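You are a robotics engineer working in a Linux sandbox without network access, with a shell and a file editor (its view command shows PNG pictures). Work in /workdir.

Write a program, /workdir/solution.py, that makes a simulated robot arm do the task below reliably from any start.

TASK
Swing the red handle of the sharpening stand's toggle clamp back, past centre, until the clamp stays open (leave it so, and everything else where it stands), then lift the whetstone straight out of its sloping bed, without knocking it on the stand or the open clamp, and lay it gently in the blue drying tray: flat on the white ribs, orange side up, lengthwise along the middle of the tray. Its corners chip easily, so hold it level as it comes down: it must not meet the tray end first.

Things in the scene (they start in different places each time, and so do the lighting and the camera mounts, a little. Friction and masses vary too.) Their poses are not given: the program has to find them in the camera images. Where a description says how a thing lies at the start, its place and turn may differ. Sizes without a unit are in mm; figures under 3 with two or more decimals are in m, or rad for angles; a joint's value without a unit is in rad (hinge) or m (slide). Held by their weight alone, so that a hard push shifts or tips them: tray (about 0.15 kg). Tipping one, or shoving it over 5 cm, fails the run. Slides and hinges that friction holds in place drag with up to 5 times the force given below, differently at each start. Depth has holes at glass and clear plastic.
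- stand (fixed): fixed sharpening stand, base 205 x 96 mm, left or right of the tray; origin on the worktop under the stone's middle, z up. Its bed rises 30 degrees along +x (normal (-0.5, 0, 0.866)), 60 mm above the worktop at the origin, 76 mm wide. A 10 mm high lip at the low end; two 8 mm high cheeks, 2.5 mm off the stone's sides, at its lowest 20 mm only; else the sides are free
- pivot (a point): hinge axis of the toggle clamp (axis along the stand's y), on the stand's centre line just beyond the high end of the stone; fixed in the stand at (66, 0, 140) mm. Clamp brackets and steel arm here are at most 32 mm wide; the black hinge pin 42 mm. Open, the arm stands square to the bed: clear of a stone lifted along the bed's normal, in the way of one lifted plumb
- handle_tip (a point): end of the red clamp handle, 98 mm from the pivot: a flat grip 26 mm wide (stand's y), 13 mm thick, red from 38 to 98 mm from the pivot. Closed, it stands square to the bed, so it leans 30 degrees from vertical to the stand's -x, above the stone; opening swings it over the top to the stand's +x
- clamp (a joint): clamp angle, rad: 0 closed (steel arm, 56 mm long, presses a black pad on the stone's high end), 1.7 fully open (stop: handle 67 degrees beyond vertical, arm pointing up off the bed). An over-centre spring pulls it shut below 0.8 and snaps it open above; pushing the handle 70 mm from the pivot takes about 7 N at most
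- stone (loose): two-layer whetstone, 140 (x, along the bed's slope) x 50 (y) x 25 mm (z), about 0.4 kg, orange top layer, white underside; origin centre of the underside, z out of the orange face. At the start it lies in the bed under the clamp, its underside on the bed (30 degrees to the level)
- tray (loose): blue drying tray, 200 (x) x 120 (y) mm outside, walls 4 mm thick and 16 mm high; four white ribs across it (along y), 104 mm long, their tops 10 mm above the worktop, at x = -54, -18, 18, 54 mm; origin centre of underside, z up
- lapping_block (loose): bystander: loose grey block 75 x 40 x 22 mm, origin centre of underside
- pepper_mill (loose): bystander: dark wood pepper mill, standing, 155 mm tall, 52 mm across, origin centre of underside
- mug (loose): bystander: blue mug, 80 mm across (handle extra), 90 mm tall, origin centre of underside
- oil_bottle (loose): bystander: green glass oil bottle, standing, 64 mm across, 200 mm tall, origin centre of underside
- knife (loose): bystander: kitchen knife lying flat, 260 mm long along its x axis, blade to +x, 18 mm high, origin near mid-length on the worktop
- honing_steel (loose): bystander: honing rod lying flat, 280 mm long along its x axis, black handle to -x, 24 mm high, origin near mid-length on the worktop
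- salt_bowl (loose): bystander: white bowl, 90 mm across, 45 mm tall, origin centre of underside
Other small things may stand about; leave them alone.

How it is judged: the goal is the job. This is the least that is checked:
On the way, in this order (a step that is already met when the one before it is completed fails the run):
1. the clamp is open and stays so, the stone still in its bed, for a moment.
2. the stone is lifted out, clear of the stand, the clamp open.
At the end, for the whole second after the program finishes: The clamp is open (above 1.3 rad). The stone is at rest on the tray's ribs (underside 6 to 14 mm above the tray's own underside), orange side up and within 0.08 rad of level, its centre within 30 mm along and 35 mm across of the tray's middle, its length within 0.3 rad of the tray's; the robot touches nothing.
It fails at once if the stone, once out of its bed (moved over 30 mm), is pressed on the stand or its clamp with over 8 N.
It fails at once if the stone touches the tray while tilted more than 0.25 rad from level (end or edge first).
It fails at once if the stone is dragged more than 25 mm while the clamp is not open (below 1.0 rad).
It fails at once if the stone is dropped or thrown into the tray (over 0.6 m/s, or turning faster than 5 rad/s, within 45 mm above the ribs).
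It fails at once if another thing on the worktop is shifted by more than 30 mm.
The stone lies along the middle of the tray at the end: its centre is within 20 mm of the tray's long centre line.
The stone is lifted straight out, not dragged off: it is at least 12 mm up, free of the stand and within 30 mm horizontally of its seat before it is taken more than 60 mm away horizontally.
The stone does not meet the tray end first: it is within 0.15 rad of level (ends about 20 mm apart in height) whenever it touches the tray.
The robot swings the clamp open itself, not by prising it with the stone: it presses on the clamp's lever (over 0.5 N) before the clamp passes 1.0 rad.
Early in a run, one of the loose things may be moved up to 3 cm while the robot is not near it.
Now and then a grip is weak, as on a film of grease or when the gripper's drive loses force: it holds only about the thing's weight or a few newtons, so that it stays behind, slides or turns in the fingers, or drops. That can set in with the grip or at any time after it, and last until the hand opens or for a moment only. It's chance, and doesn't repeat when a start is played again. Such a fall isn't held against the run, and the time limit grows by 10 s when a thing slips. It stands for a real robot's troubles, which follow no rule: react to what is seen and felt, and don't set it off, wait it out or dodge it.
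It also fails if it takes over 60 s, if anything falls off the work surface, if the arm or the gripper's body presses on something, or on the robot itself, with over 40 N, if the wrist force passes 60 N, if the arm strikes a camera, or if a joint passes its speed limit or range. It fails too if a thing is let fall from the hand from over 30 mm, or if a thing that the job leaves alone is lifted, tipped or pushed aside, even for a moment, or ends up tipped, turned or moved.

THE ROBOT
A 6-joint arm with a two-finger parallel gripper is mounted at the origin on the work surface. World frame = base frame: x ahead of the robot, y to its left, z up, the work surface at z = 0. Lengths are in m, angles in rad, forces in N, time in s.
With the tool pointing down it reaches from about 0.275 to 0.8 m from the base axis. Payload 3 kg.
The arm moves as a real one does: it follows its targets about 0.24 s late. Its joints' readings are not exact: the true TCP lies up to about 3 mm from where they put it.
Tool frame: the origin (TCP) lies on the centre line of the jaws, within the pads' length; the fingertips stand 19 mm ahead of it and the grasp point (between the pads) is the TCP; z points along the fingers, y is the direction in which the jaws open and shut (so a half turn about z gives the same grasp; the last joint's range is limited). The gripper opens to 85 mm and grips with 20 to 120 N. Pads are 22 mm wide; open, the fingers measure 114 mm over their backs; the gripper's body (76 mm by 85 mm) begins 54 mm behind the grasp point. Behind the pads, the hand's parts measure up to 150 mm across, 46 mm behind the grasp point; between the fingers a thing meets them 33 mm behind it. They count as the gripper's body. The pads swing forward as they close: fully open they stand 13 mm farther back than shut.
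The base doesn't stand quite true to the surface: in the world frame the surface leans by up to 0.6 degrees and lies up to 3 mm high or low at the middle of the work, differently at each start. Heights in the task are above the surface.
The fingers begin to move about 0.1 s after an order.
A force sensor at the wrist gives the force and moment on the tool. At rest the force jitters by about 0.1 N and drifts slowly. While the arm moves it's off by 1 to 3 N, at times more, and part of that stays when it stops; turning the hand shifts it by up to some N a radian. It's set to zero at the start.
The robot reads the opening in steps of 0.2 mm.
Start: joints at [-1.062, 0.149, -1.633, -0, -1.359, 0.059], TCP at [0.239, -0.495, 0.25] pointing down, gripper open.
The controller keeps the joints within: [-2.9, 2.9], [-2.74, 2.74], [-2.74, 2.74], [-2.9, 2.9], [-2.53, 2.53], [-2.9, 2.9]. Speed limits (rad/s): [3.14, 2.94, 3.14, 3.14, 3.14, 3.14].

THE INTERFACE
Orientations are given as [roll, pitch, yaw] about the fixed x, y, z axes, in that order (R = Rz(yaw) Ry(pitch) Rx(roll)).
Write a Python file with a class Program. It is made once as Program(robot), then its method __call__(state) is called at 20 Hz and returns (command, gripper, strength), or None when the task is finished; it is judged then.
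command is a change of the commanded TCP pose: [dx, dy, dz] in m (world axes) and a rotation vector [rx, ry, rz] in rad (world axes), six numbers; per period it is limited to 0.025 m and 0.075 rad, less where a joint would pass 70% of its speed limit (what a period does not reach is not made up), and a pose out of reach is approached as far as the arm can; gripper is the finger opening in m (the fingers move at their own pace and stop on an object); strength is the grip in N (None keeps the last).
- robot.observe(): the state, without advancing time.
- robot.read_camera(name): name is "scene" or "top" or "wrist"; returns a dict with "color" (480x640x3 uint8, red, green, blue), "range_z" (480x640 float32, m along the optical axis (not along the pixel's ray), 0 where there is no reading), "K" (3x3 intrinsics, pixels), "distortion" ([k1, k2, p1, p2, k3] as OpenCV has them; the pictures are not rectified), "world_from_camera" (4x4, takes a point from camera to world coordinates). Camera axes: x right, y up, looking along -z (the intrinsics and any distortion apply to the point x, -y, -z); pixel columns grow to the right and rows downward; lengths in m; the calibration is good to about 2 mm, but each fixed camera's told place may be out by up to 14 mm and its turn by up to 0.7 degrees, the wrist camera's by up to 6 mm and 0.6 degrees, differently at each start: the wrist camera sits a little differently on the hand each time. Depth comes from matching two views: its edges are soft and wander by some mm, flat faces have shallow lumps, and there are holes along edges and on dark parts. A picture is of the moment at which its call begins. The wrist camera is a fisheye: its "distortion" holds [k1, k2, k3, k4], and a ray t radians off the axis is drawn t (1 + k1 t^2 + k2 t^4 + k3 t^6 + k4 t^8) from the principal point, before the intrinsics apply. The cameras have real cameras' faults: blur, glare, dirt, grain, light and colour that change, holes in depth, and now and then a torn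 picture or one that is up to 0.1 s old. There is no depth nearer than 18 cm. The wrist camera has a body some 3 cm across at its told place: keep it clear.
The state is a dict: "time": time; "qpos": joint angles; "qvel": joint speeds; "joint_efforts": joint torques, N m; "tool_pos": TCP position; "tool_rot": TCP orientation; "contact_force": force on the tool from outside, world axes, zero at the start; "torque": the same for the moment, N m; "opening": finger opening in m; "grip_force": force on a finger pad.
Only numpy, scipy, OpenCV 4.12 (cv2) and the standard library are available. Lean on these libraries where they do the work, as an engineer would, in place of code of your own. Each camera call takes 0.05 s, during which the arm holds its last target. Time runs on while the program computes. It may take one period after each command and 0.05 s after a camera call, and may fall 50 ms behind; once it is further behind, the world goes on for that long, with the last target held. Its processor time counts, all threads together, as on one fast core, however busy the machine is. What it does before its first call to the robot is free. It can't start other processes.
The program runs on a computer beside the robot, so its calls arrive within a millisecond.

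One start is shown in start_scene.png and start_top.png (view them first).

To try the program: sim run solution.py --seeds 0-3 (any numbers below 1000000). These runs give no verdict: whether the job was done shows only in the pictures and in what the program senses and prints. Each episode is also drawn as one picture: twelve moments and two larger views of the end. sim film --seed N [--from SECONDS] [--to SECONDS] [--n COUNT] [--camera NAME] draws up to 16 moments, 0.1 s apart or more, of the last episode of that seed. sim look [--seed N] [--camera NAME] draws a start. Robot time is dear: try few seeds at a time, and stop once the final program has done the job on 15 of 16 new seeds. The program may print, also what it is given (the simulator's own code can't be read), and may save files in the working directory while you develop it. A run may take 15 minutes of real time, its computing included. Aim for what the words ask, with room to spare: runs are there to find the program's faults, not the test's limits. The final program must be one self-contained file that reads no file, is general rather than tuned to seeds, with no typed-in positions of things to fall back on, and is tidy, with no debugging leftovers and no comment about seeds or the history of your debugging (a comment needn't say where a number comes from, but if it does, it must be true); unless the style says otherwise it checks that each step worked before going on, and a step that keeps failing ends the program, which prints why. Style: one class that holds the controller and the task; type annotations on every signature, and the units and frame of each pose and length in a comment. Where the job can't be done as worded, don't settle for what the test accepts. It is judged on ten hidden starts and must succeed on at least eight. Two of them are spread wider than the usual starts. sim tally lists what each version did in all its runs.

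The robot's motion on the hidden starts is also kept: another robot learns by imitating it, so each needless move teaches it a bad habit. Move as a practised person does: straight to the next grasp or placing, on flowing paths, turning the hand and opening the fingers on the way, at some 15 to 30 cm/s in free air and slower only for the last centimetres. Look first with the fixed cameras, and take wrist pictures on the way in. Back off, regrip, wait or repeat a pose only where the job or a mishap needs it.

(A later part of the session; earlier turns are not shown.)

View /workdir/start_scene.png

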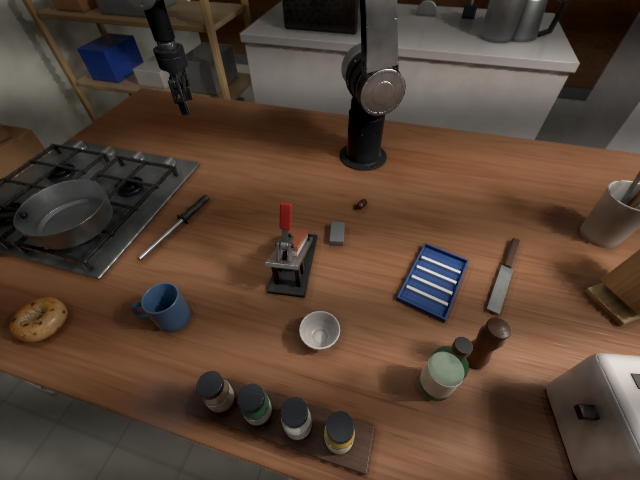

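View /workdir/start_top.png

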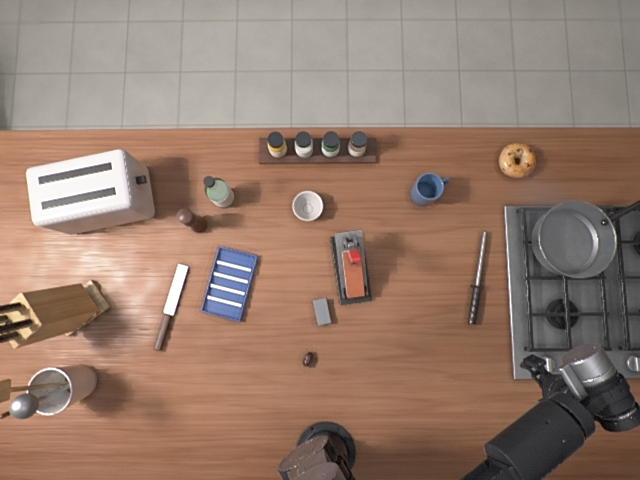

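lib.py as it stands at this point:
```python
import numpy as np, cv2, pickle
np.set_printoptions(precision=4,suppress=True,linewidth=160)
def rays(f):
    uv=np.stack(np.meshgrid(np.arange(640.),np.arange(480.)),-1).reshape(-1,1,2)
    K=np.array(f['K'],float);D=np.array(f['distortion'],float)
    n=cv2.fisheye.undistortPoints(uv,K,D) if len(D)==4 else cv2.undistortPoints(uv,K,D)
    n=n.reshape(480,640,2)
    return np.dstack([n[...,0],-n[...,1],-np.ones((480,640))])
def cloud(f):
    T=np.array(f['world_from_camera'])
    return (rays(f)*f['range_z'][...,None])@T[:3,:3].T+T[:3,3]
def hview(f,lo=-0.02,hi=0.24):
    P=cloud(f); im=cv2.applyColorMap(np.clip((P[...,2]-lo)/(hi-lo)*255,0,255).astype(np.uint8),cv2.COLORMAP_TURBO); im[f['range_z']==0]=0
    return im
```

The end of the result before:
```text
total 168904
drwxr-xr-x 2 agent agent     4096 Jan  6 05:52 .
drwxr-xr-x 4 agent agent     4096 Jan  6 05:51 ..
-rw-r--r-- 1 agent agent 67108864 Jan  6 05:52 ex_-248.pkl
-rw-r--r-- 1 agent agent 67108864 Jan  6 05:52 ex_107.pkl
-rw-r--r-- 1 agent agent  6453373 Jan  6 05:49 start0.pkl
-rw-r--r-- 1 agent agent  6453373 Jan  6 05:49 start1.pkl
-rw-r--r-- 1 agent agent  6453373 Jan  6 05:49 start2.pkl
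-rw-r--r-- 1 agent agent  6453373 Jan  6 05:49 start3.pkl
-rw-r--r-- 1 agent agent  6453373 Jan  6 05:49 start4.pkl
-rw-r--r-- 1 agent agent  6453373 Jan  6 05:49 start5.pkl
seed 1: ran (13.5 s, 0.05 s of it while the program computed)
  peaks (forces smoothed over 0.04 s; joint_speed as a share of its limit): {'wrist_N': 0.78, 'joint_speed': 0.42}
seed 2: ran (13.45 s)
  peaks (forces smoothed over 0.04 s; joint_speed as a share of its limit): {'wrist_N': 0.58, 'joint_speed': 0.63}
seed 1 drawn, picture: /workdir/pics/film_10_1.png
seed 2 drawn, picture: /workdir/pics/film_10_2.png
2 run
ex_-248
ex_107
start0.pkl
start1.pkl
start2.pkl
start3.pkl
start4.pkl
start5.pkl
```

```bash
cd /workdir; cat >> lib.py <<'E'
import glob
def load(d): return [pickle.load(open(p,'rb')) for p in sorted(glob.glob(d+'/p*.pkl'))]
def sheet(ims,n,path='pics/m.png',s=1):
    ims=list(ims)
    while len(ims)%n: ims.append(np.zeros_like(ims[0]))
    cv2.imwrite(path,cv2.resize(np.vstack([np.hstack(ims[i:i+n]) for i in range(0,len(ims),n)]),None,fx=s,fy=s,interpolation=cv2.INTER_AREA))
def lab(im,t):
    im=np.ascontiguousarray(im); cv2.putText(im,t,(5,25),0,.8,(0,255,255),2); return im
E
python3 -c "
from lib import *
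ps=load('data/ex_107')
w=[(i,p) for i,p in enumerate(ps) if p[1]=='wrist']
sheet([lab(p[3]['color'][...,::-1],f'{i} {p[0]} {p[2][\"time\"]:.2f}') for i,p in w[6:]],6,s=.5)
e=[p for p in ps if p[0] in('in_end','pre_end','tray_end') and p[1]=='wrist']
sheet([p[3]['color'][...,::-1] for p in e]+[hview(p[3]) for p in e],3,'pics/n.png')
"
```

View /workdir/pics/m.png

View /workdir/pics/n.png

View /workdir/pics/film_10_2.png

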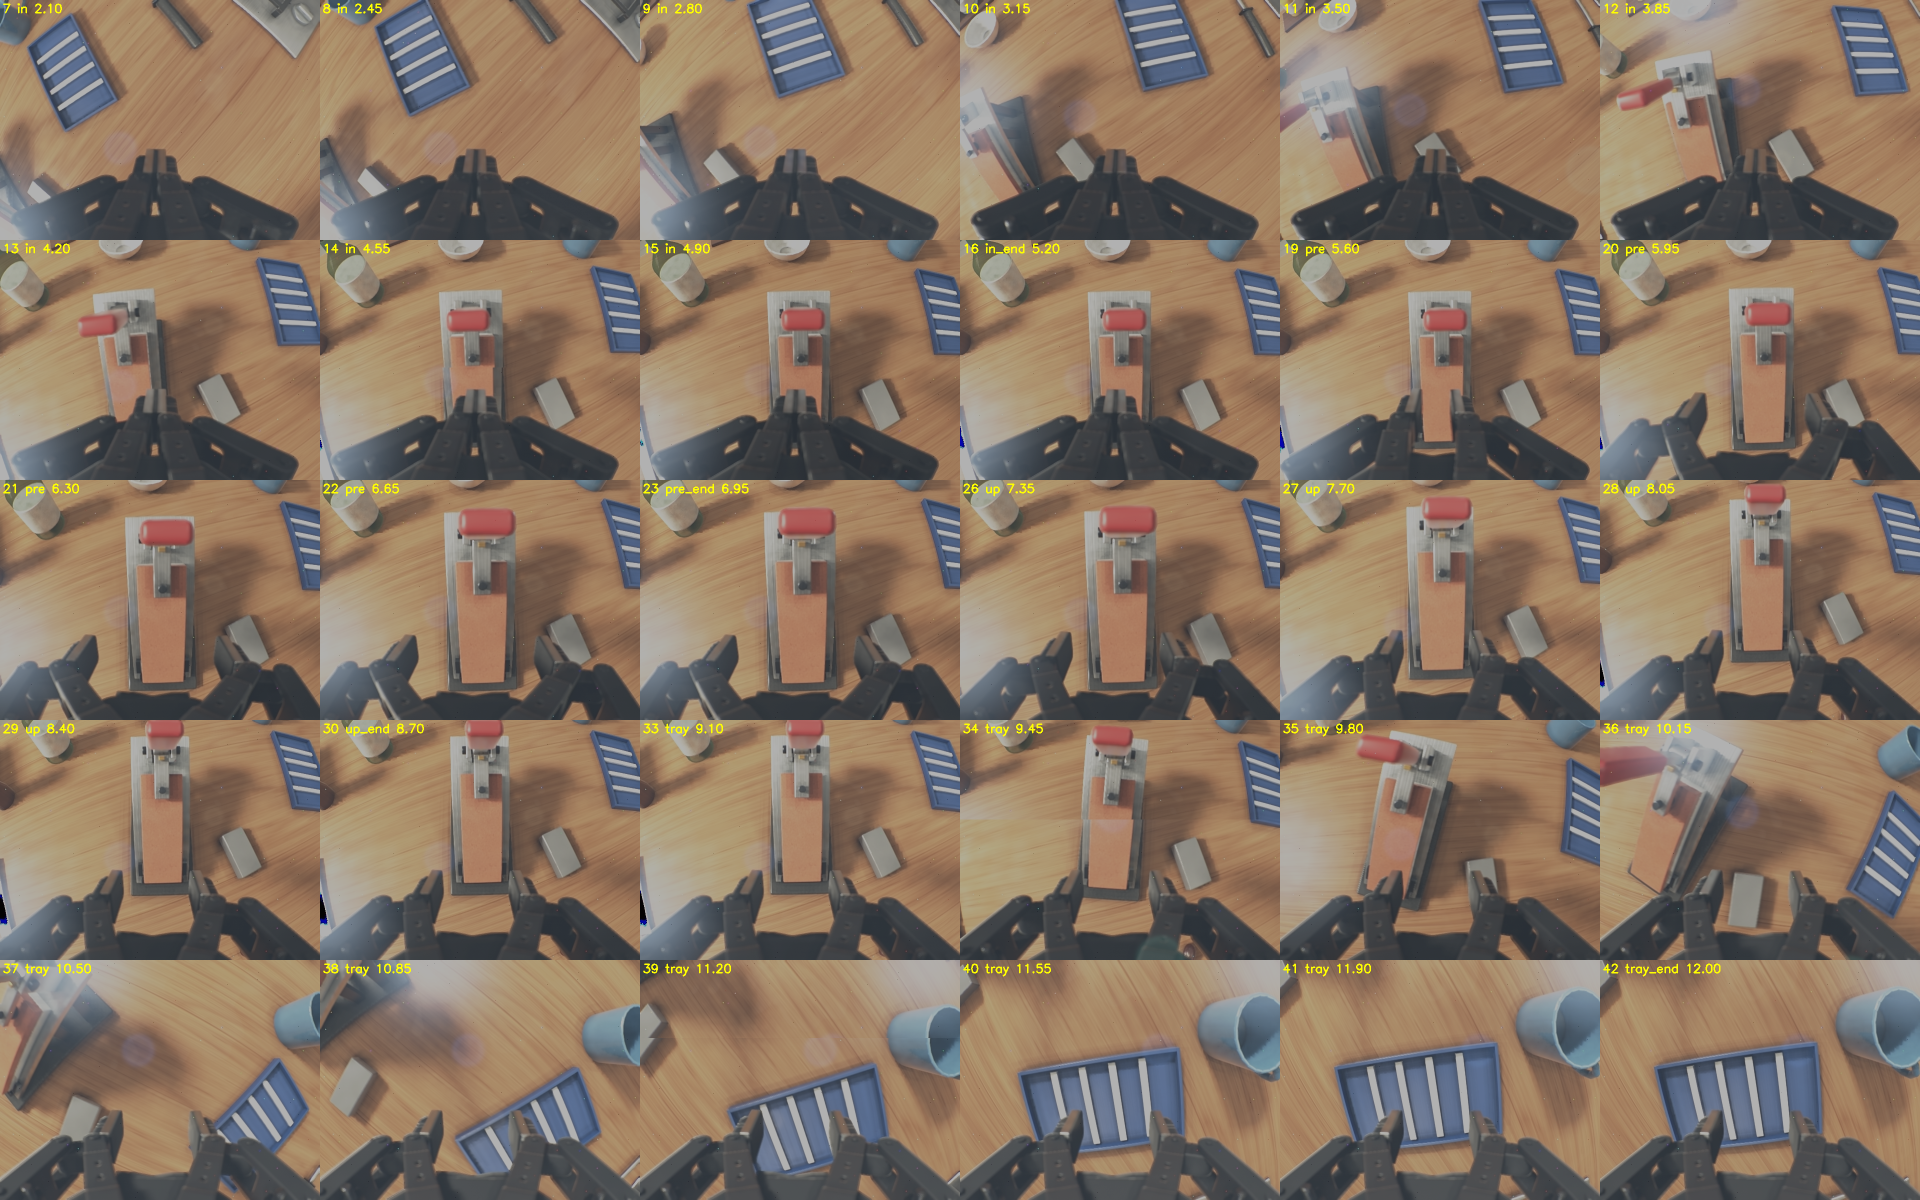

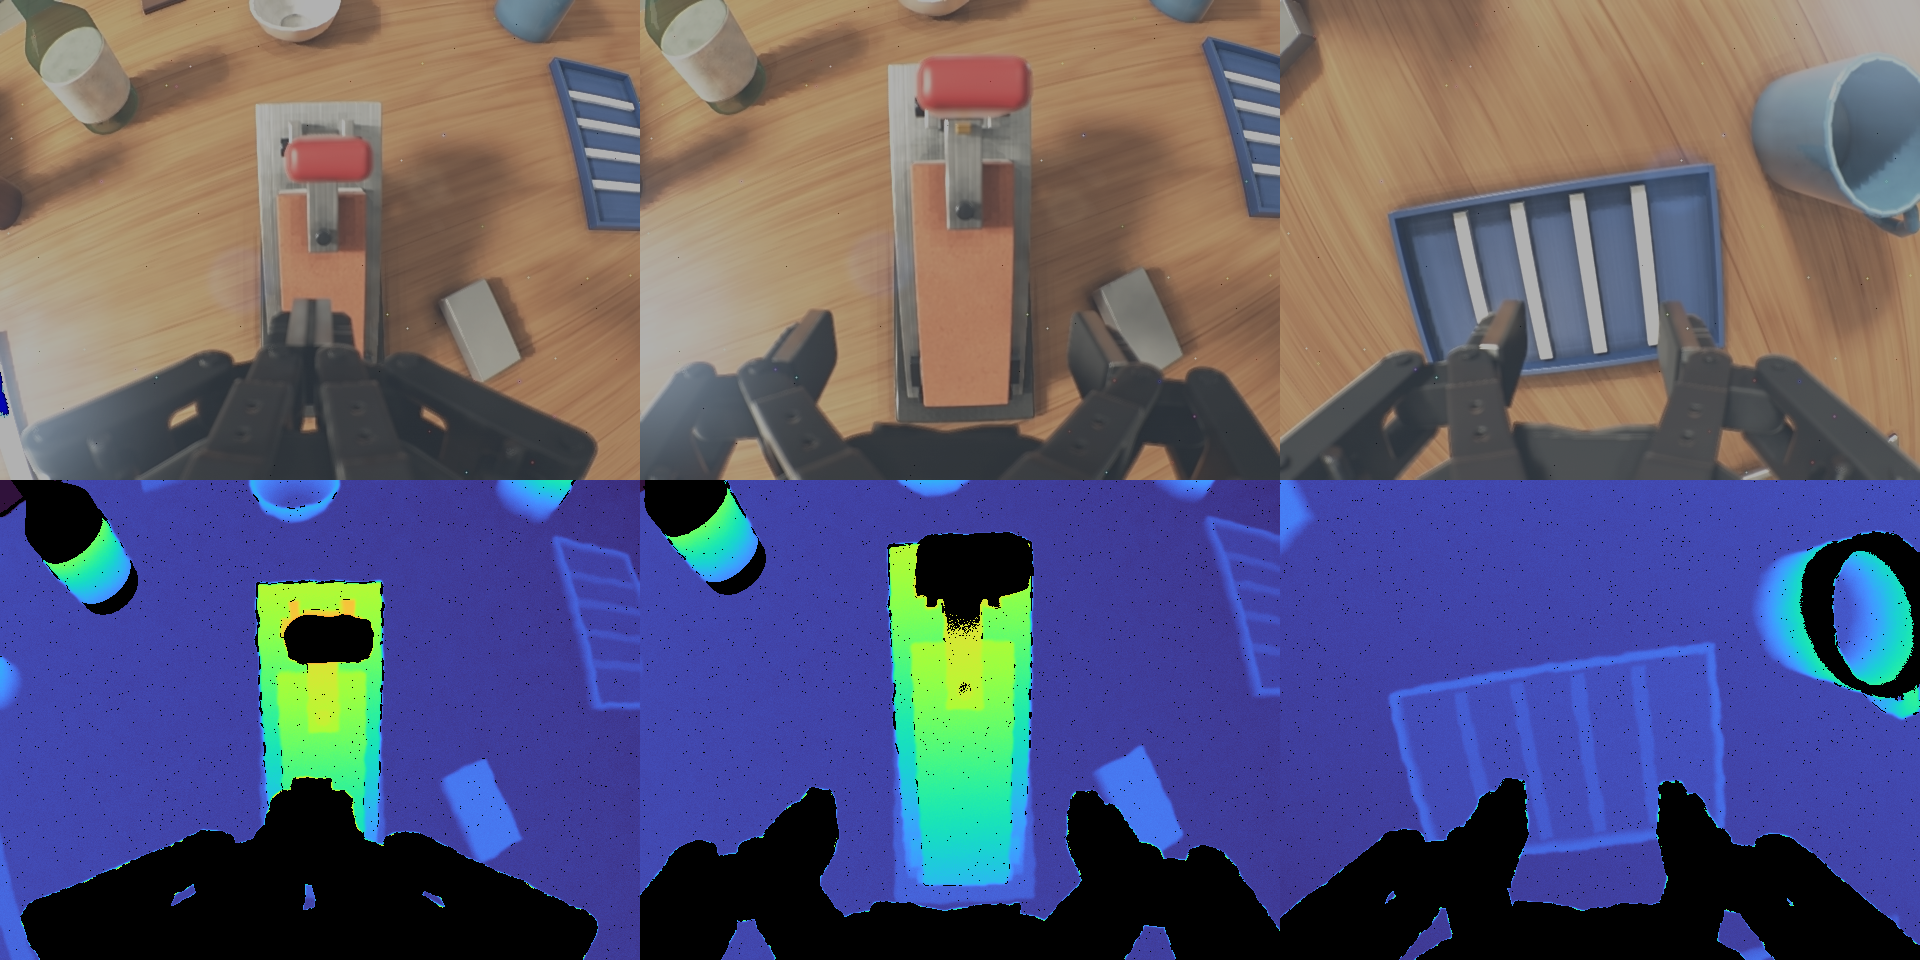

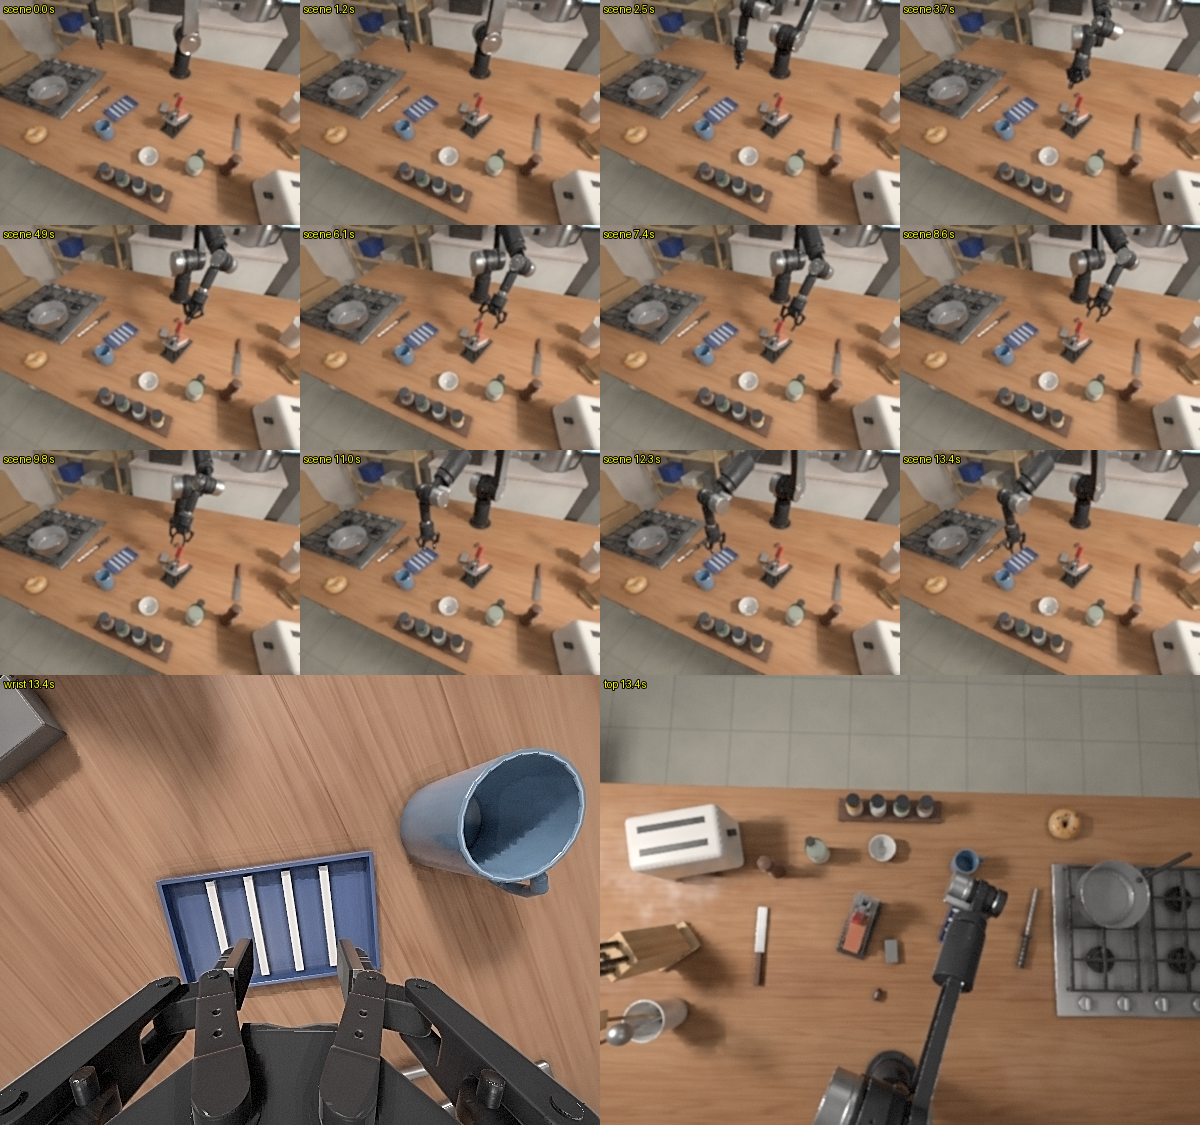

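```bash
cd /workdir; cat > an.py <<'E'
from lib import *
from scipy.spatial.transform import Rotation as Ro
for d in ('data/ex_107','data/ex_-248'):
    ps=load(d); log,co=pickle.load(open(d+'/log.pkl','rb')); h,yaw,r,_=co
    Z=Ro.from_euler('z',yaw); B=Z*Ro.from_euler('y',-np.pi/6); o=np.r_[h[:2],0]-Z.apply([.025,0,0])+[0,0,.06]
    for i,(tag,n,st,f) in enumerate(ps):
        if n!='wrist':continue
        R=Ro.from_euler('xyz',st['tool_rot']);T=f['world_from_camera']
        he=R.inv().apply(T[:3,3]-st['tool_pos'])
        P=cloud(f)[f['range_z']>0]; L=(P-o)@B.as_matrix()
        m=(abs(L[:,0])<.09)&(abs(L[:,1])<.05)&(abs(L[:,2]-.025)<.015)
        Q=P[abs(P[:,2])<.02][::10]
        for k in range(5):
            A=np.c_[Q[:,:2]-[.5,0],np.ones(len(Q))];c=np.linalg.lstsq(A,Q[:,2],rcond=None)[0];e=Q[:,2]-A@c;Q=Q[abs(e)<2.5*e.std()]
        s=f'{i} {tag} he{he*1e3} table {c*1e3} {e.std()*1e3:.2f}'
        if m.sum()>2000:
            Q=L[m];Q=Q[abs(Q[:,2]-np.median(Q[:,2]))<.004]
            A=np.c_[Q[:,:2],np.ones(len(Q))];c=np.linalg.lstsq(A,Q[:,2],rcond=None)[0]
            s+=f' stone {c*1e3} {(Q[:,2]-A@c).std()*1e3:.2f} x{np.percentile(Q[:,0],[.5,99.5])*1e3} y{np.percentile(Q[:,1],[1,99])*1e3}'
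        np.set_printoptions(precision=1)
        print(s)
    print((R.inv()*Ro.from_matrix(T[:3,:3])).as_euler('xyz',degrees=True))
for st,p,rv in log[::6]:
    print(f"{st['time']:.2f}",(st['tool_pos']-p)*1e3,(Ro.from_euler('xyz',st['tool_rot'])*Ro.from_rotvec(rv).inv()).as_rotvec()*1e3,st['contact_force'],st['torque']*10,st['qpos'],round(st['opening'],4),round(st['grip_force'],1))
E
python3 an.py
```

```text
1 start he[  66.6264    4.3409 -123.8235] table [ 9.872  -1.2025 -1.7855] 2.45
2 in he[  66.6    4.3 -123.8] table [ 9.7 -1.  -1.7] 2.42
3 in he[  66.6    4.3 -123.8] table [ 6.6  2.8 -1.2] 1.65
4 in he[  66.6    4.3 -123.8] table [ 5.1  3.7 -1.6] 0.89
5 in he[  66.6    4.3 -123.8] table [ 5.   3.8 -1.7] 0.82
6 in he[  66.6    4.3 -123.8] table [ 5.2  4.1 -1.6] 0.80
7 in he[  66.6    4.3 -123.8] table [ 5.5  4.9 -1.5] 0.86
8 in he[  75.2   18.4 -123.6] table [ 5.6  5.8 -1.5] 0.85
9 in he[  66.6    4.3 -123.8] table [ 4.7  7.6 -1.8] 0.80 stone [-1.2 42.  34. ] 1.27 x[-66.1  33.8] y[-31.1  19.2]
10 in he[  66.6    4.3 -123.8] table [ 3.8  8.7 -2.3] 0.82 stone [-3.3 33.7 34. ] 1.14 x[-72.1  87.3] y[-30.9  19.2]
11 in he[  66.6    4.3 -123.8] table [ 2.4  9.7 -3. ] 0.77 stone [-2.4 27.9 33.8] 1.03 x[-64.   88.4] y[-30.7  18.9]
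12 in he[  66.6    4.3 -123.8] table [ 1.4  9.9 -3.5] 0.75 stone [-2.4 25.4 33.6] 0.95 x[-60.8  87.4] y[-31.1  18.7]
13 in he[  66.6    4.3 -123.8] table [ 0.6 10.  -3.9] 0.73 stone [-2.7 20.6 33.4] 0.91 x[-56.8  86. ] y[-30.2  18. ]
14 in he[  66.6    4.3 -123.8] table [ 0.2 10.1 -4.1] 0.72 stone [-4.  20.2 33.2] 0.93 x[-22.6  85.5] y[-30.4  18. ]
15 in he[  66.6    4.3 -123.8] table [ 0.2 10.  -4.1] 0.72 stone [-3.5 19.4 33.2] 0.95 x[-42.4  84.2] y[-30.9  18. ]
16 in_end he[  66.6    4.3 -123.8] table [ 0.2 10.  -4.1] 0.72 stone [-4.  18.9 33.2] 0.93 x[-43.9  85.9] y[-30.9  17.9]
19 pre he[  66.6    4.3 -123.8] table [ 0.2 10.  -4.1] 0.72 stone [-3.6 18.2 33.2] 0.85 x[-87.7  78.7] y[-30.2  17.6]
20 pre he[  66.6    4.3 -123.8] table [ 0.1 10.1 -4.1] 0.72 stone [-3.  20.  33.2] 0.81 x[-87.8  50.3] y[-31.3  17.2]
21 pre he[  66.6    4.3 -123.8] table [ 0.1 10.  -4.1] 0.68 stone [-3.1 18.7 33.2] 0.79 x[-87.5  50.4] y[-31.4  17.4]
22 pre he[  66.6    4.3 -123.8] table [ 0.   9.9 -4. ] 0.68 stone [-2.8 19.1 33.2] 0.78 x[-87.6  50.4] y[-31.2  17.3]
23 pre_end he[  66.6    4.3 -123.8] table [ 0.1 10.  -4. ] 0.68 stone [-2.6 20.  33.2] 0.78 x[-87.6  50.3] y[-31.1  17.4]
26 up he[  66.6    4.3 -123.8] table [ 0.   9.9 -4. ] 0.68 stone [-2.5 19.5 33.2] 0.78 x[-87.5  53. ] y[-31.2  17.4]
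27 up he[  66.6    4.3 -123.8] table [-0.2 10.1 -4.2] 0.70 stone [-2.7 20.  33.1] 0.80 x[-87.8  61.2] y[-31.2  17.2]
28 up he[  66.6    4.3 -123.8] table [-0.7 10.1 -4.5] 0.72 stone [-2.9 20.8 33. ] 0.84 x[-88.1  67.2] y[-31.3  17. ]
29 up he[  66.6    4.3 -123.8] table [-1.  10.1 -4.6] 0.72 stone [-3.2 20.7 33. ] 0.83 x[-88.4  67.3] y[-31.3  17. ]
30 up_end he[  66.6    4.3 -123.8] table [-1.  10.1 -4.6] 0.72 stone [-3.4 20.2 32.9] 0.83 x[-88.5  66.9] y[-31.2  17. ]
33 tray he[  66.6    4.3 -123.8] table [-1.  10.  -4.5] 0.72 stone [-3.1 19.7 33. ] 0.84 x[-88.5  67.2] y[-31.3  17.1]
34 tray he[  66.6    4.3 -123.8] table [ 0.4  9.8 -3.9] 0.71 stone [-2.4 20.8 33.2] 0.84 x[-87.8  67.5] y[-31.5  16.9]
35 tray he[  64.2   -0.8 -126.3] table [ 3.   9.2 -2.9] 0.70 stone [-0.4 19.2 33.6] 0.87 x[-83.4  71.2] y[-32.6  16.7]
36 tray he[  66.6    4.3 -123.8] table [ 5.8  6.4 -1.5] 1.02 stone [ 3.7 27.2 33.6] 0.87 x[-84.8  53.8] y[-33.7  15.6]
37 tray he[  66.6    4.3 -123.8] table [ 9.2  6.1 -1.1] 0.79 stone [-21.7 230.7  35.8] 2.22 x[-85.   19.5] y[-36.  -11.7]
38 tray he[  70.9   -8.7 -127.4] table [10.1  4.8 -1. ] 0.92
39 tray he[  71.4   -3.3 -126. ] table [10.5  3.6 -1.1] 1.15
40 tray he[  66.6    4.3 -123.8] table [10.9  3.9 -1. ] 1.48
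41 tray he[  66.6    4.3 -123.8] table [10.8  3.9 -0.9] 1.56
42 tray_end he[  66.6    4.3 -123.8] table [10.7  4.  -0.9] 1.56
[164.7   0.   90. ]
1 start he[  66.6    4.3 -123.8] table [0.  1.  5.3] 0.86
2 in he[  66.6    4.3 -123.8] table [0.1 1.  5.4] 0.93
3 in he[  66.6    4.3 -123.8] table [0.1 0.7 5.2] 1.02
4 in he[  67.8    9.  -124.3] table [-0.5  0.9  5.1] 0.94 stone [  4.1 -17.6  29.8] 1.36 x[-71.2 -35. ] y[-40.9   7.9]
5 in he[  66.6    4.3 -123.8] table [ 3.7 -9.4  2. ] 2.93 stone [  6.8 -15.   30.5] 1.20 x[-70.7 -16.6] y[-40.6   8.6]
6 in he[  66.6    4.3 -123.8] table [  4.5 -15.2  -0. ] 3.23 stone [  4.2 -11.   30.1] 1.13 x[-70.5  14.8] y[-41.2   8.4]
7 in he[  66.6    4.3 -123.8] table [  3.9 -15.6  -0.2] 3.27 stone [ -1.3 -13.3  30.1] 1.11 x[-70.4  63. ] y[-43.    7.1]
8 in he[  66.6    4.3 -123.8] table [  1.6 -14.1   0.2] 3.32 stone [ -2.4 -13.8  30.1] 1.06 x[-71.4  84.1] y[-42.9   7.4]
9 in he[  66.6    4.3 -123.8] table [ -2.8 -12.9   0.3] 3.27 stone [ -2.3 -13.6  30.3] 1.01 x[-73.1  82.2] y[-42.7   6.9]
10 in he[  66.6    4.3 -123.8] table [ -6.5 -11.5   0.6] 3.07 stone [ -4.  -16.1  30.4] 0.93 x[-74.   74.6] y[-42.8   6.5]
11 in he[  66.6    4.3 -123.8] table [-3.8 -3.   1.7] 0.84 stone [ -2.  -18.2  30.5] 0.89 x[-74.3  69.1] y[-43.1   5.6]
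12 in he[  66.6    4.3 -123.8] table [-3.4 -3.4  1.3] 0.73 stone [ -4.1 -20.2  30.5] 0.87 x[-74.2  72.1] y[-43.6   5.1]
13 in he[  66.6    4.3 -123.8] table [-3.5 -3.8  1.1] 0.71 stone [ -3.5 -18.9  30.6] 0.87 x[-74.1  68.7] y[-44.5   4.1]
14 in he[  66.6    4.3 -123.8] table [-3.4 -4.   0.9] 0.71 stone [ -4.5 -20.   30.6] 0.83 x[-59.4  63.9] y[-44.9   3.1]
15 in he[  66.6    4.3 -123.8] table [-3.4 -4.1  0.9] 0.71 stone [ -5.1 -18.   30.7] 0.86 x[-53.2  63.3] y[-44.9   3.1]
16 in_end he[  66.6    4.3 -123.8] table [-3.4 -4.1  0.8] 0.71 stone [ -5.8 -17.6  30.7] 0.86 x[-52.6  63. ] y[-44.9   3.1]
19 pre he[  66.6    4.3 -123.8] table [-3.4 -4.1  0.8] 0.71 stone [ -4.2 -21.7  30.6] 0.89 x[-73.5  63.5] y[-45.    5.1]
20 pre he[  66.6    4.3 -123.8] table [-3.4 -4.2  0.8] 0.70 stone [ -3.7 -21.1  30.6] 0.81 x[-75.4  62.8] y[-44.6   4.9]
21 pre he[  66.6    4.3 -123.8] table [-3.6 -4.3  0.8] 0.67 stone [ -3.5 -21.2  30.7] 0.81 x[-75.5  63.1] y[-44.8   4.7]
22 pre he[  67.     4.1 -124. ] table [-3.6 -4.3  0.8] 0.66 stone [ -3.7 -20.9  30.7] 0.79 x[-75.6  62.6] y[-44.9   4.7]
23 pre_end he[  66.6    4.3 -123.8] table [-3.6 -4.3  0.8] 0.67 stone [ -3.9 -20.9  30.7] 0.80 x[-75.4  63.8] y[-44.8   4.9]
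26 up he[  66.6    4.3 -123.8] table [-3.6 -4.3  0.8] 0.67 stone [ -4.3 -22.2  30.7] 0.79 x[-75.6  73.2] y[-44.8   4.9]
27 up he[  66.6    4.3 -123.8] table [-3.6 -4.4  0.8] 0.67 stone [ -4.2 -21.9  30.7] 0.81 x[-75.4  75.7] y[-44.7   4.8]
28 up he[  66.6    4.3 -123.8] table [-3.4 -4.6  0.8] 0.69 stone [ -3.7 -22.3  30.7] 0.84 x[-75.5  79.8] y[-44.3   4.9]
29 up he[  66.6    4.3 -123.8] table [-3.4 -4.8  0.7] 0.70 stone [ -3.4 -21.4  30.7] 0.87 x[-75.5  80. ] y[-44.4   5. ]
30 up_end he[  66.6    4.3 -123.8] table [-3.4 -4.8  0.7] 0.70 stone [ -3.6 -21.5  30.7] 0.87 x[-75.2  80.5] y[-44.5   4.7]
33 tray he[  66.6    4.3 -123.8] table [-3.4 -4.8  0.8] 0.69 stone [ -3.5 -21.6  30.7] 0.86 x[-75.   79.9] y[-44.4   4.7]
34 tray he[  66.6    4.3 -123.8] table [-3.4 -3.9  1.1] 0.69 stone [ -4.4 -19.5  30.8] 0.84 x[-73.1  63.6] y[-44.4   5.4]
35 tray he[  66.6    4.3 -123.8] table [-3.7 -1.8  1.9] 0.70 stone [ -3.5 -22.2  30.4] 0.87 x[-74.7  72.5] y[-43.3   7.1]
36 tray he[  66.6    4.3 -123.8] table [-4.4  1.5  2.4] 0.76 stone [ -2.1 -28.5  29.5] 0.98 x[-74.9  64.7] y[-41.3   8.6]
37 tray he[  66.6    4.3 -123.8] table [-4.5  6.8  2.6] 1.21
38 tray he[  66.6    4.3 -123.8] table [-5.4  8.9  2.2] 1.51
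39 tray he[  66.6    4.3 -123.8] table [-5.4  8.5  1.9] 1.81
40 tray he[  66.6    4.3 -123.8] table [-5.6  7.8  1.8] 1.84
41 tray he[  66.6    4.3 -123.8] table [-5.5  7.7  1.8] 1.85
42 tray_end he[  66.6    4.3 -123.8] table [-5.7  7.6  1.8] 1.84
[164.7   0.   90. ]
0.00 [-0.1 -0.1  0. ] [ 0.1  0.2 -0.5] [0. 0. 0.] [0.1 0.1 0. ] [-1.1  0.1 -1.6  0.  -1.4  0.1] 0.0853 0.0
0.45 [-5.7 -4.8  1.3] [  4.5  12.1 -29.8] [-0.1  0.1  0.1] [-0.   0.   0.1] [-1.1  0.1 -1.6  0.  -1.4  0.1] 0.0515 0.0
0.80 [-11.8 -10.1   2.8] [  8.2  23.8 -64.5] [-0.1 -0.2  0.1] [ 0.1  0.1 -0. ] [-1.1  0.1 -1.7  0.  -1.3  0. ] 0.0002 0.0
1.15 [-15.7 -13.7   4.2] [ 11.9  33.  -91.9] [-0.6 -0.2 -0.7] [0.1 0.2 0.1] [-1.   0.1 -1.7  0.  -1.3 -0. ] 0.0 0.0
1.50 [-19.5 -16.9   5. ] [  15.2   40.9 -114.3] [ 0.1  0.3 -0.1] [0.2 0.4 0.1] [-1.   0.1 -1.7  0.1 -1.3 -0.1] 0.0 0.0
1.85 [-22.2 -19.3   5.7] [  17.4   46.6 -130.1] [0.6 0.8 1.6] [0.3 0.9 0.1] [-1.   0.  -1.8  0.1 -1.2 -0.3] 0.0 0.0
2.20 [-23.8 -20.6   6.1] [  18.8   49.8 -138.9] [ 0.9  1.3 -0.8] [0.2 1.3 0. ] [-0.9  0.  -1.8  0.2 -1.2 -0.4] 0.0 0.0
2.55 [-24.1 -20.9   6.2] [  19.1   50.5 -140.9] [ 0.2  1.1 -0.4] [0.1 1.6 0.2] [-0.9 -0.  -1.9  0.2 -1.1 -0.6] 0.0 0.0
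2.90 [-23.3 -20.1   6.2] [  18.4   48.5 -136. ] [-0.2  1.2  0.3] [-0.1  2.   0.1] [-0.8 -0.  -1.9  0.3 -1.1 -0.7] 0.0 0.0
3.25 [-20.8 -18.8  10.2] [  11.2   38.  -124.3] [ 0.4  1.8 -0.3] [-0.3  2.4  0.1] [-0.8 -0.  -1.9  0.4 -1.1 -0.9] 0.0 0.0
3.60 [-17.7 -15.9   9.8] [   8.5   30.6 -105.6] [ 0.1  1.  -0.6] [-0.6  2.5  0.1] [-0.8  0.  -1.9  0.4 -1.  -1.1] 0.0 0.0
3.95 [-15.5 -10.1   5.5] [  9.2  26.  -80. ] [-0.9  1.  -1.1] [-0.8  2.7  0.1] [-0.7  0.  -1.9  0.5 -1.  -1.2] 0.0 0.0
4.30 [-9.1 -6.1  2.9] [  6.6  15.9 -47.6] [0.4 1.3 0.4] [-1.1  2.8  0.2] [-0.7  0.1 -1.9  0.5 -1.  -1.3] 0.0 0.0
4.65 [-1.9 -1.6  0.8] [  2.2   3.2 -10.7] [0.1 0.9 0.6] [-1.3  2.8  0.3] [-0.7  0.1 -1.9  0.5 -1.  -1.3] 0.0 0.0
5.00 [-0.  -0.3  0.6] [ 0.4 -0.8 -0.6] [-0.3  1.   0.6] [-1.3  2.9  0.3] [-0.7  0.1 -1.9  0.6 -1.  -1.4] 0.0 0.0
5.45 [ 0.2 -0.2  2.7] [ 0.4 -1.   0. ] [-0.3  1.2  0.5] [-1.4  2.9  0.3] [-0.7  0.1 -1.9  0.6 -1.  -1.4] 0.0 0.0
5.80 [ 2.7 -0.9 16.2] [-2.8 -4.7  0.9] [-0.3  1.3  0.6] [-1.2  2.8  0.2] [-0.7  0.1 -1.9  0.6 -1.  -1.4] 0.0508 0.0
6.15 [ 2.3  1.3 13.9] [-0.4 -1.9  3.4] [-0.1  1.5  0.4] [-1.2  2.9  0.3] [-0.7  0.1 -1.9  0.6 -1.  -1.4] 0.0849 0.0
6.50 [1.  1.1 2.4] [ 0.6 -0.8  2.5] [0.  1.  0.2] [-1.4  3.   0.3] [-0.7  0.1 -1.9  0.6 -1.  -1.4] 0.0849 0.0
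6.85 [ 0.2 -0.2  0.8] [ 0.2 -1.2  0.1] [-0.1  1.4  0.5] [-1.4  2.9  0.3] [-0.7  0.1 -1.9  0.6 -1.  -1.4] 0.0849 0.0
7.30 [ 7.2  2.6 -3.9] [ 0.3 -1.  -0.2] [-0.1  1.2  0.4] [-1.4  2.8  0.3] [-0.7  0.1 -1.9  0.6 -1.  -1.4] 0.0728 0.0
7.65 [ 19.1   8.1 -13.4] [ 4.4  0.3 -1.9] [-0.3  0.8  0.4] [-1.2  3.   0.2] [-0.7  0.1 -1.9  0.6 -1.  -1.4] 0.05 0.0
8.00 [13.2  5.2 -7. ] [ 1.5 -2.3 -1.2] [-0.6  1.5  0.8] [-1.3  2.9  0.3] [-0.8  0.1 -1.9  0.6 -1.  -1.4] 0.05 0.0
8.35 [1.2 0.  0.1] [ 0.4 -1.5 -0.7] [-0.3  1.2  0.4] [-1.4  3.   0.3] [-0.8  0.  -1.9  0.6 -1.1 -1.5] 0.05 0.0
8.70 [ 0.1 -0.7  0.5] [ 0.6 -1.6  0.6] [-0.2  1.3  0.4] [-1.2  2.9  0.2] [-0.8  0.  -1.9  0.6 -1.1 -1.5] 0.05 0.0
9.20 [ -9.2 -29.3   3.8] [ 10.2 -27.5  22.2] [-0.1  1.3  0.8] [-1.3  3.2  0.2] [-0.8  0.  -1.9  0.6 -1.1 -1.4] 0.05 0.0
9.55 [-14.6 -59.5   7.7] [ 14.9 -60.1  49.7] [0.3 2.  0.8] [-0.9  2.6  0.2] [-0.7 -0.  -2.   0.5 -1.  -1.3] 0.05 0.0
9.90 [-18.3 -78.5  10.2] [ 19.1 -77.8  66. ] [0.1 1.2 0.1] [-0.5  2.2  0.4] [-0.5 -0.1 -2.1  0.4 -0.9 -0.9] 0.05 0.0
10.25 [-20.7 -90.7  14.7] [ 19.6 -93.1  75.2] [1.  1.8 1.7] [-0.1  1.7  0.2] [-0.2 -0.1 -2.1  0.2 -0.9 -0.5] 0.05 0.0
10.60 [-19.8 -88.8  13.2] [ 19.  -90.6  70.4] [ 1.9  1.7 -0. ] [0.2 1.1 0.3] [ 0.  -0.  -2.   0.1 -0.9 -0.1] 0.05 0.0
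10.95 [-15.  -69.6  11.2] [ 14.9 -69.7  52.5] [1.2 2.5 1.4] [0.5 0.5 0.2] [ 0.2  0.1 -1.9  0.  -1.   0.2] 0.05 0.0
11.30 [ -7.8 -35.9   6.6] [  7.  -33.3  21.7] [0.1 2.1 0.3] [0.3 0.2 0.2] [ 0.3  0.3 -1.8 -0.  -1.1  0.4] 0.05 0.0
11.65 [ -2.9 -15.1   2.5] [-0.4 -8.8  6.5] [ 0.4  0.7 -0. ] [ 0.1 -0.   0.1] [ 0.3  0.3 -1.7 -0.  -1.1  0.4] 0.05 0.0
```

```bash
cd /workdir; cat > an2.py <<'E'
from lib import *
ims=[]
for i in range(6):
    f=pickle.load(open(f'data/start{i}.pkl','rb'))['wrist']
    m=cv2.morphologyEx((f['range_z']==0).astype(np.uint8),cv2.MORPH_OPEN,np.ones((5,5)))
    im=np.ascontiguousarray(f['color'][...,::-1]); im=cv2.resize(im[270:430,80:540],None,fx=2,fy=2)
    cs,_=cv2.findContours(cv2.resize(m[270:430,80:540],None,fx=2,fy=2),cv2.RETR_LIST,cv2.CHAIN_APPROX_NONE); cv2.drawContours(im,cs,-1,(0,255,0),1); ims.append(im)
    L=m[280:400,100:300];R=m[280:400,300:520]
    tl=np.argmax(L.sum(1)>8);tr=np.argmax(R.sum(1)>8)
    a=np.mean([100+np.nonzero(L[r])[0].max() for r in range(tl+10,tl+50)]);b=np.mean([300+np.nonzero(R[r])[0].min() for r in range(tr+10,tr+50)])
    print(i,tl+280,tr+280,(a+b)/2,b-a,f['K'][0,0],f['K'][0,2],f['K'][1,2],f['distortion'])
sheet(ims,2)
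log,co=pickle.load(open('data/ex_107/log.pkl','rb'))
t=np.array([l[0]['time'] for l in log]);y=np.array([l[0]['tool_pos'] for l in log]);c=np.array([l[1] for l in log])
tt=np.arange(0,9,.005); k=t<8.8
res=[]
from scipy.signal import lfilter
for d in np.arange(0,.25,.02):
  for t1 in np.arange(.01,.25,.02):
   for t2 in np.arange(.01,t1+.001,.02):
    u=c[np.clip(np.searchsorted(t,tt-d,side='right')-1,0,None)]-c[0]
    for ta in(t1,t2): a=np.exp(-.005/ta);u=lfilter([1-a],[1,-a],u,axis=0)
    e=np.c_[[np.interp(t[k],tt,u[:,j]) for j in range(3)]].T+c[0]-y[k]
    res.append((np.sqrt((e**2).mean()),d,t1,t2))
print(np.array(sorted(res)[:5]))
E
python3 an2.py
```

View /workdir/pics/m.png

```text
0 300 301 310.4375 243.72500000000002 419.3 319.5 239.5 [-0.012  0.     0.     0.   ]
1 307 307 298.6875 237.17499999999998 419.3 319.5 239.5 [-0.012  0.     0.     0.   ]
2 309 311 312.2625 234.77499999999998 419.3 319.5 239.5 [-0.012  0.     0.     0.   ]
3 310 308 313.9625 239.62499999999997 419.3 319.5 239.5 [-0.012  0.     0.     0.   ]
4 292 292 309.525 233.45 419.3 319.5 239.5 [-0.012  0.     0.     0.   ]
5 285 286 313.8 237.65 419.3 319.5 239.5 [-0.012  0.     0.     0.   ]
[[0.0012 0.1    0.09   0.09  ]
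 [0.0012 0.1    0.11   0.07  ]
 [0.0012 0.08   0.11   0.09  ]
 [0.0012 0.12   0.09   0.07  ]
 [0.0012 0.14   0.07   0.07  ]]
```

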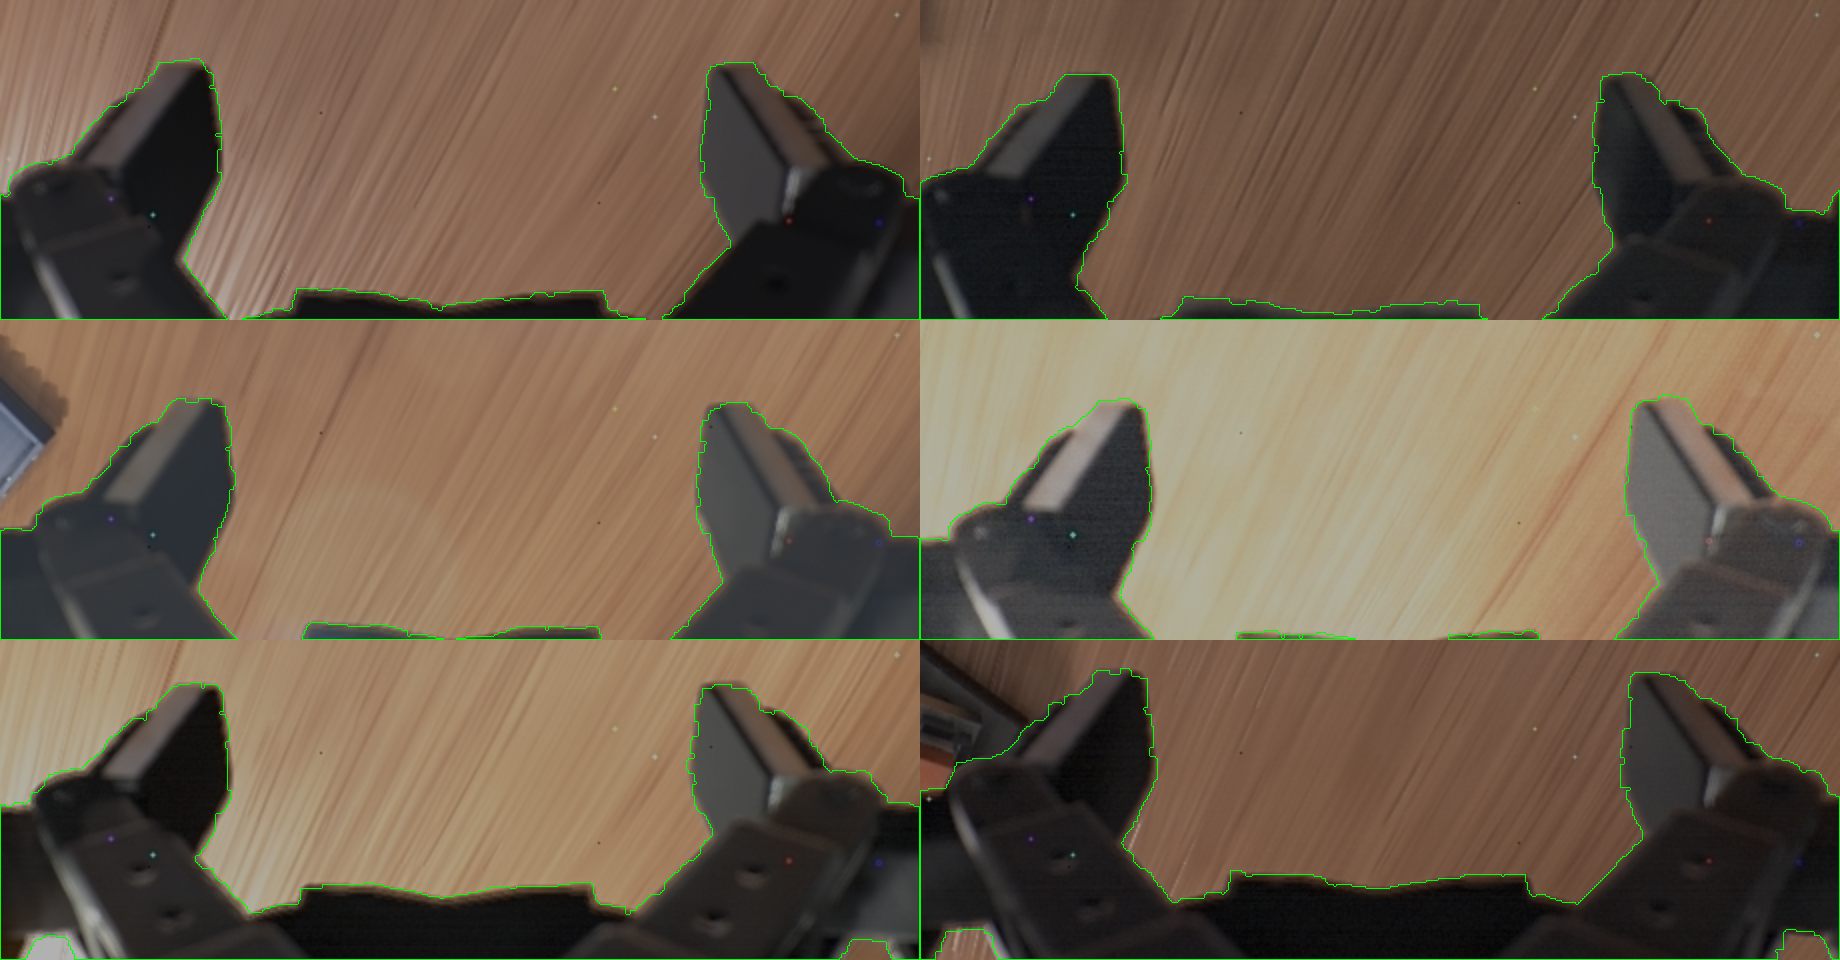

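```bash
cd /workdir; cat > kin.py <<'E'
from lib import *
from scipy.spatial.transform import Rotation as Ro
from scipy.optimize import least_squares
L=sum([pickle.load(open(d+'/log.pkl','rb'))[0] for d in('data/ex_107','data/ex_-248')],[])
q=np.array([l[0]['qpos'] for l in L]);p=np.array([l[0]['tool_pos'] for l in L]);R=Ro.from_euler('xyz',[l[0]['tool_rot'] for l in L]).as_matrix()
def res(x):
    d1,a2,a3,d6,o=x
    r=a2*np.sin(q[:,1])+a3*np.sin(q[:,1]-q[:,2]); z=d1+a2*np.cos(q[:,1])+a3*np.cos(q[:,1]-q[:,2])
    w=np.c_[r*np.cos(q[:,0])-o*np.sin(q[:,0]),r*np.sin(q[:,0])+o*np.cos(q[:,0]),z]
    return (w+d6*R[:,:,2]-p).ravel()
s=least_squares(res,[.2,.4,.4,.3,0]);print(s.x,s.fun.std());d1,a2,a3,d6,o=s.x
for r,z,t in[(.275,.02,0),(.275,.15,0),(.38,.08,.52),(.34,.08,.52),(.29,.19,.52),(.25,.19,.52)]:
    D=np.hypot(r-d6*np.sin(t),z+d6*np.cos(t)-d1);print(r,z,t,'wrist r',r-d6*np.sin(t),'q3',np.arccos((D*D-a2*a2-a3*a3)/2/a2/a3))
E
python3 kin.py
```

```text
[ 0.3088  0.346   0.5016  0.2976 -0.0282] 0.01071295790805433
0.275 0.02 0 wrist r 0.275 q3 2.5899517391700213
0.275 0.15 0 wrist r 0.275 q3 2.4921105108858637
0.38 0.08 0.52 wrist r 0.23213751769042346 q3 2.7189483281206233
0.34 0.08 0.52 wrist r 0.19213751769042348 q3 2.861017093561325
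0.29 0.19 0.52 wrist r 0.14213751769042343 q3 2.8422103713954985
0.25 0.19 0.52 wrist r 0.10213751769042345 q3 2.9606049511590764
```

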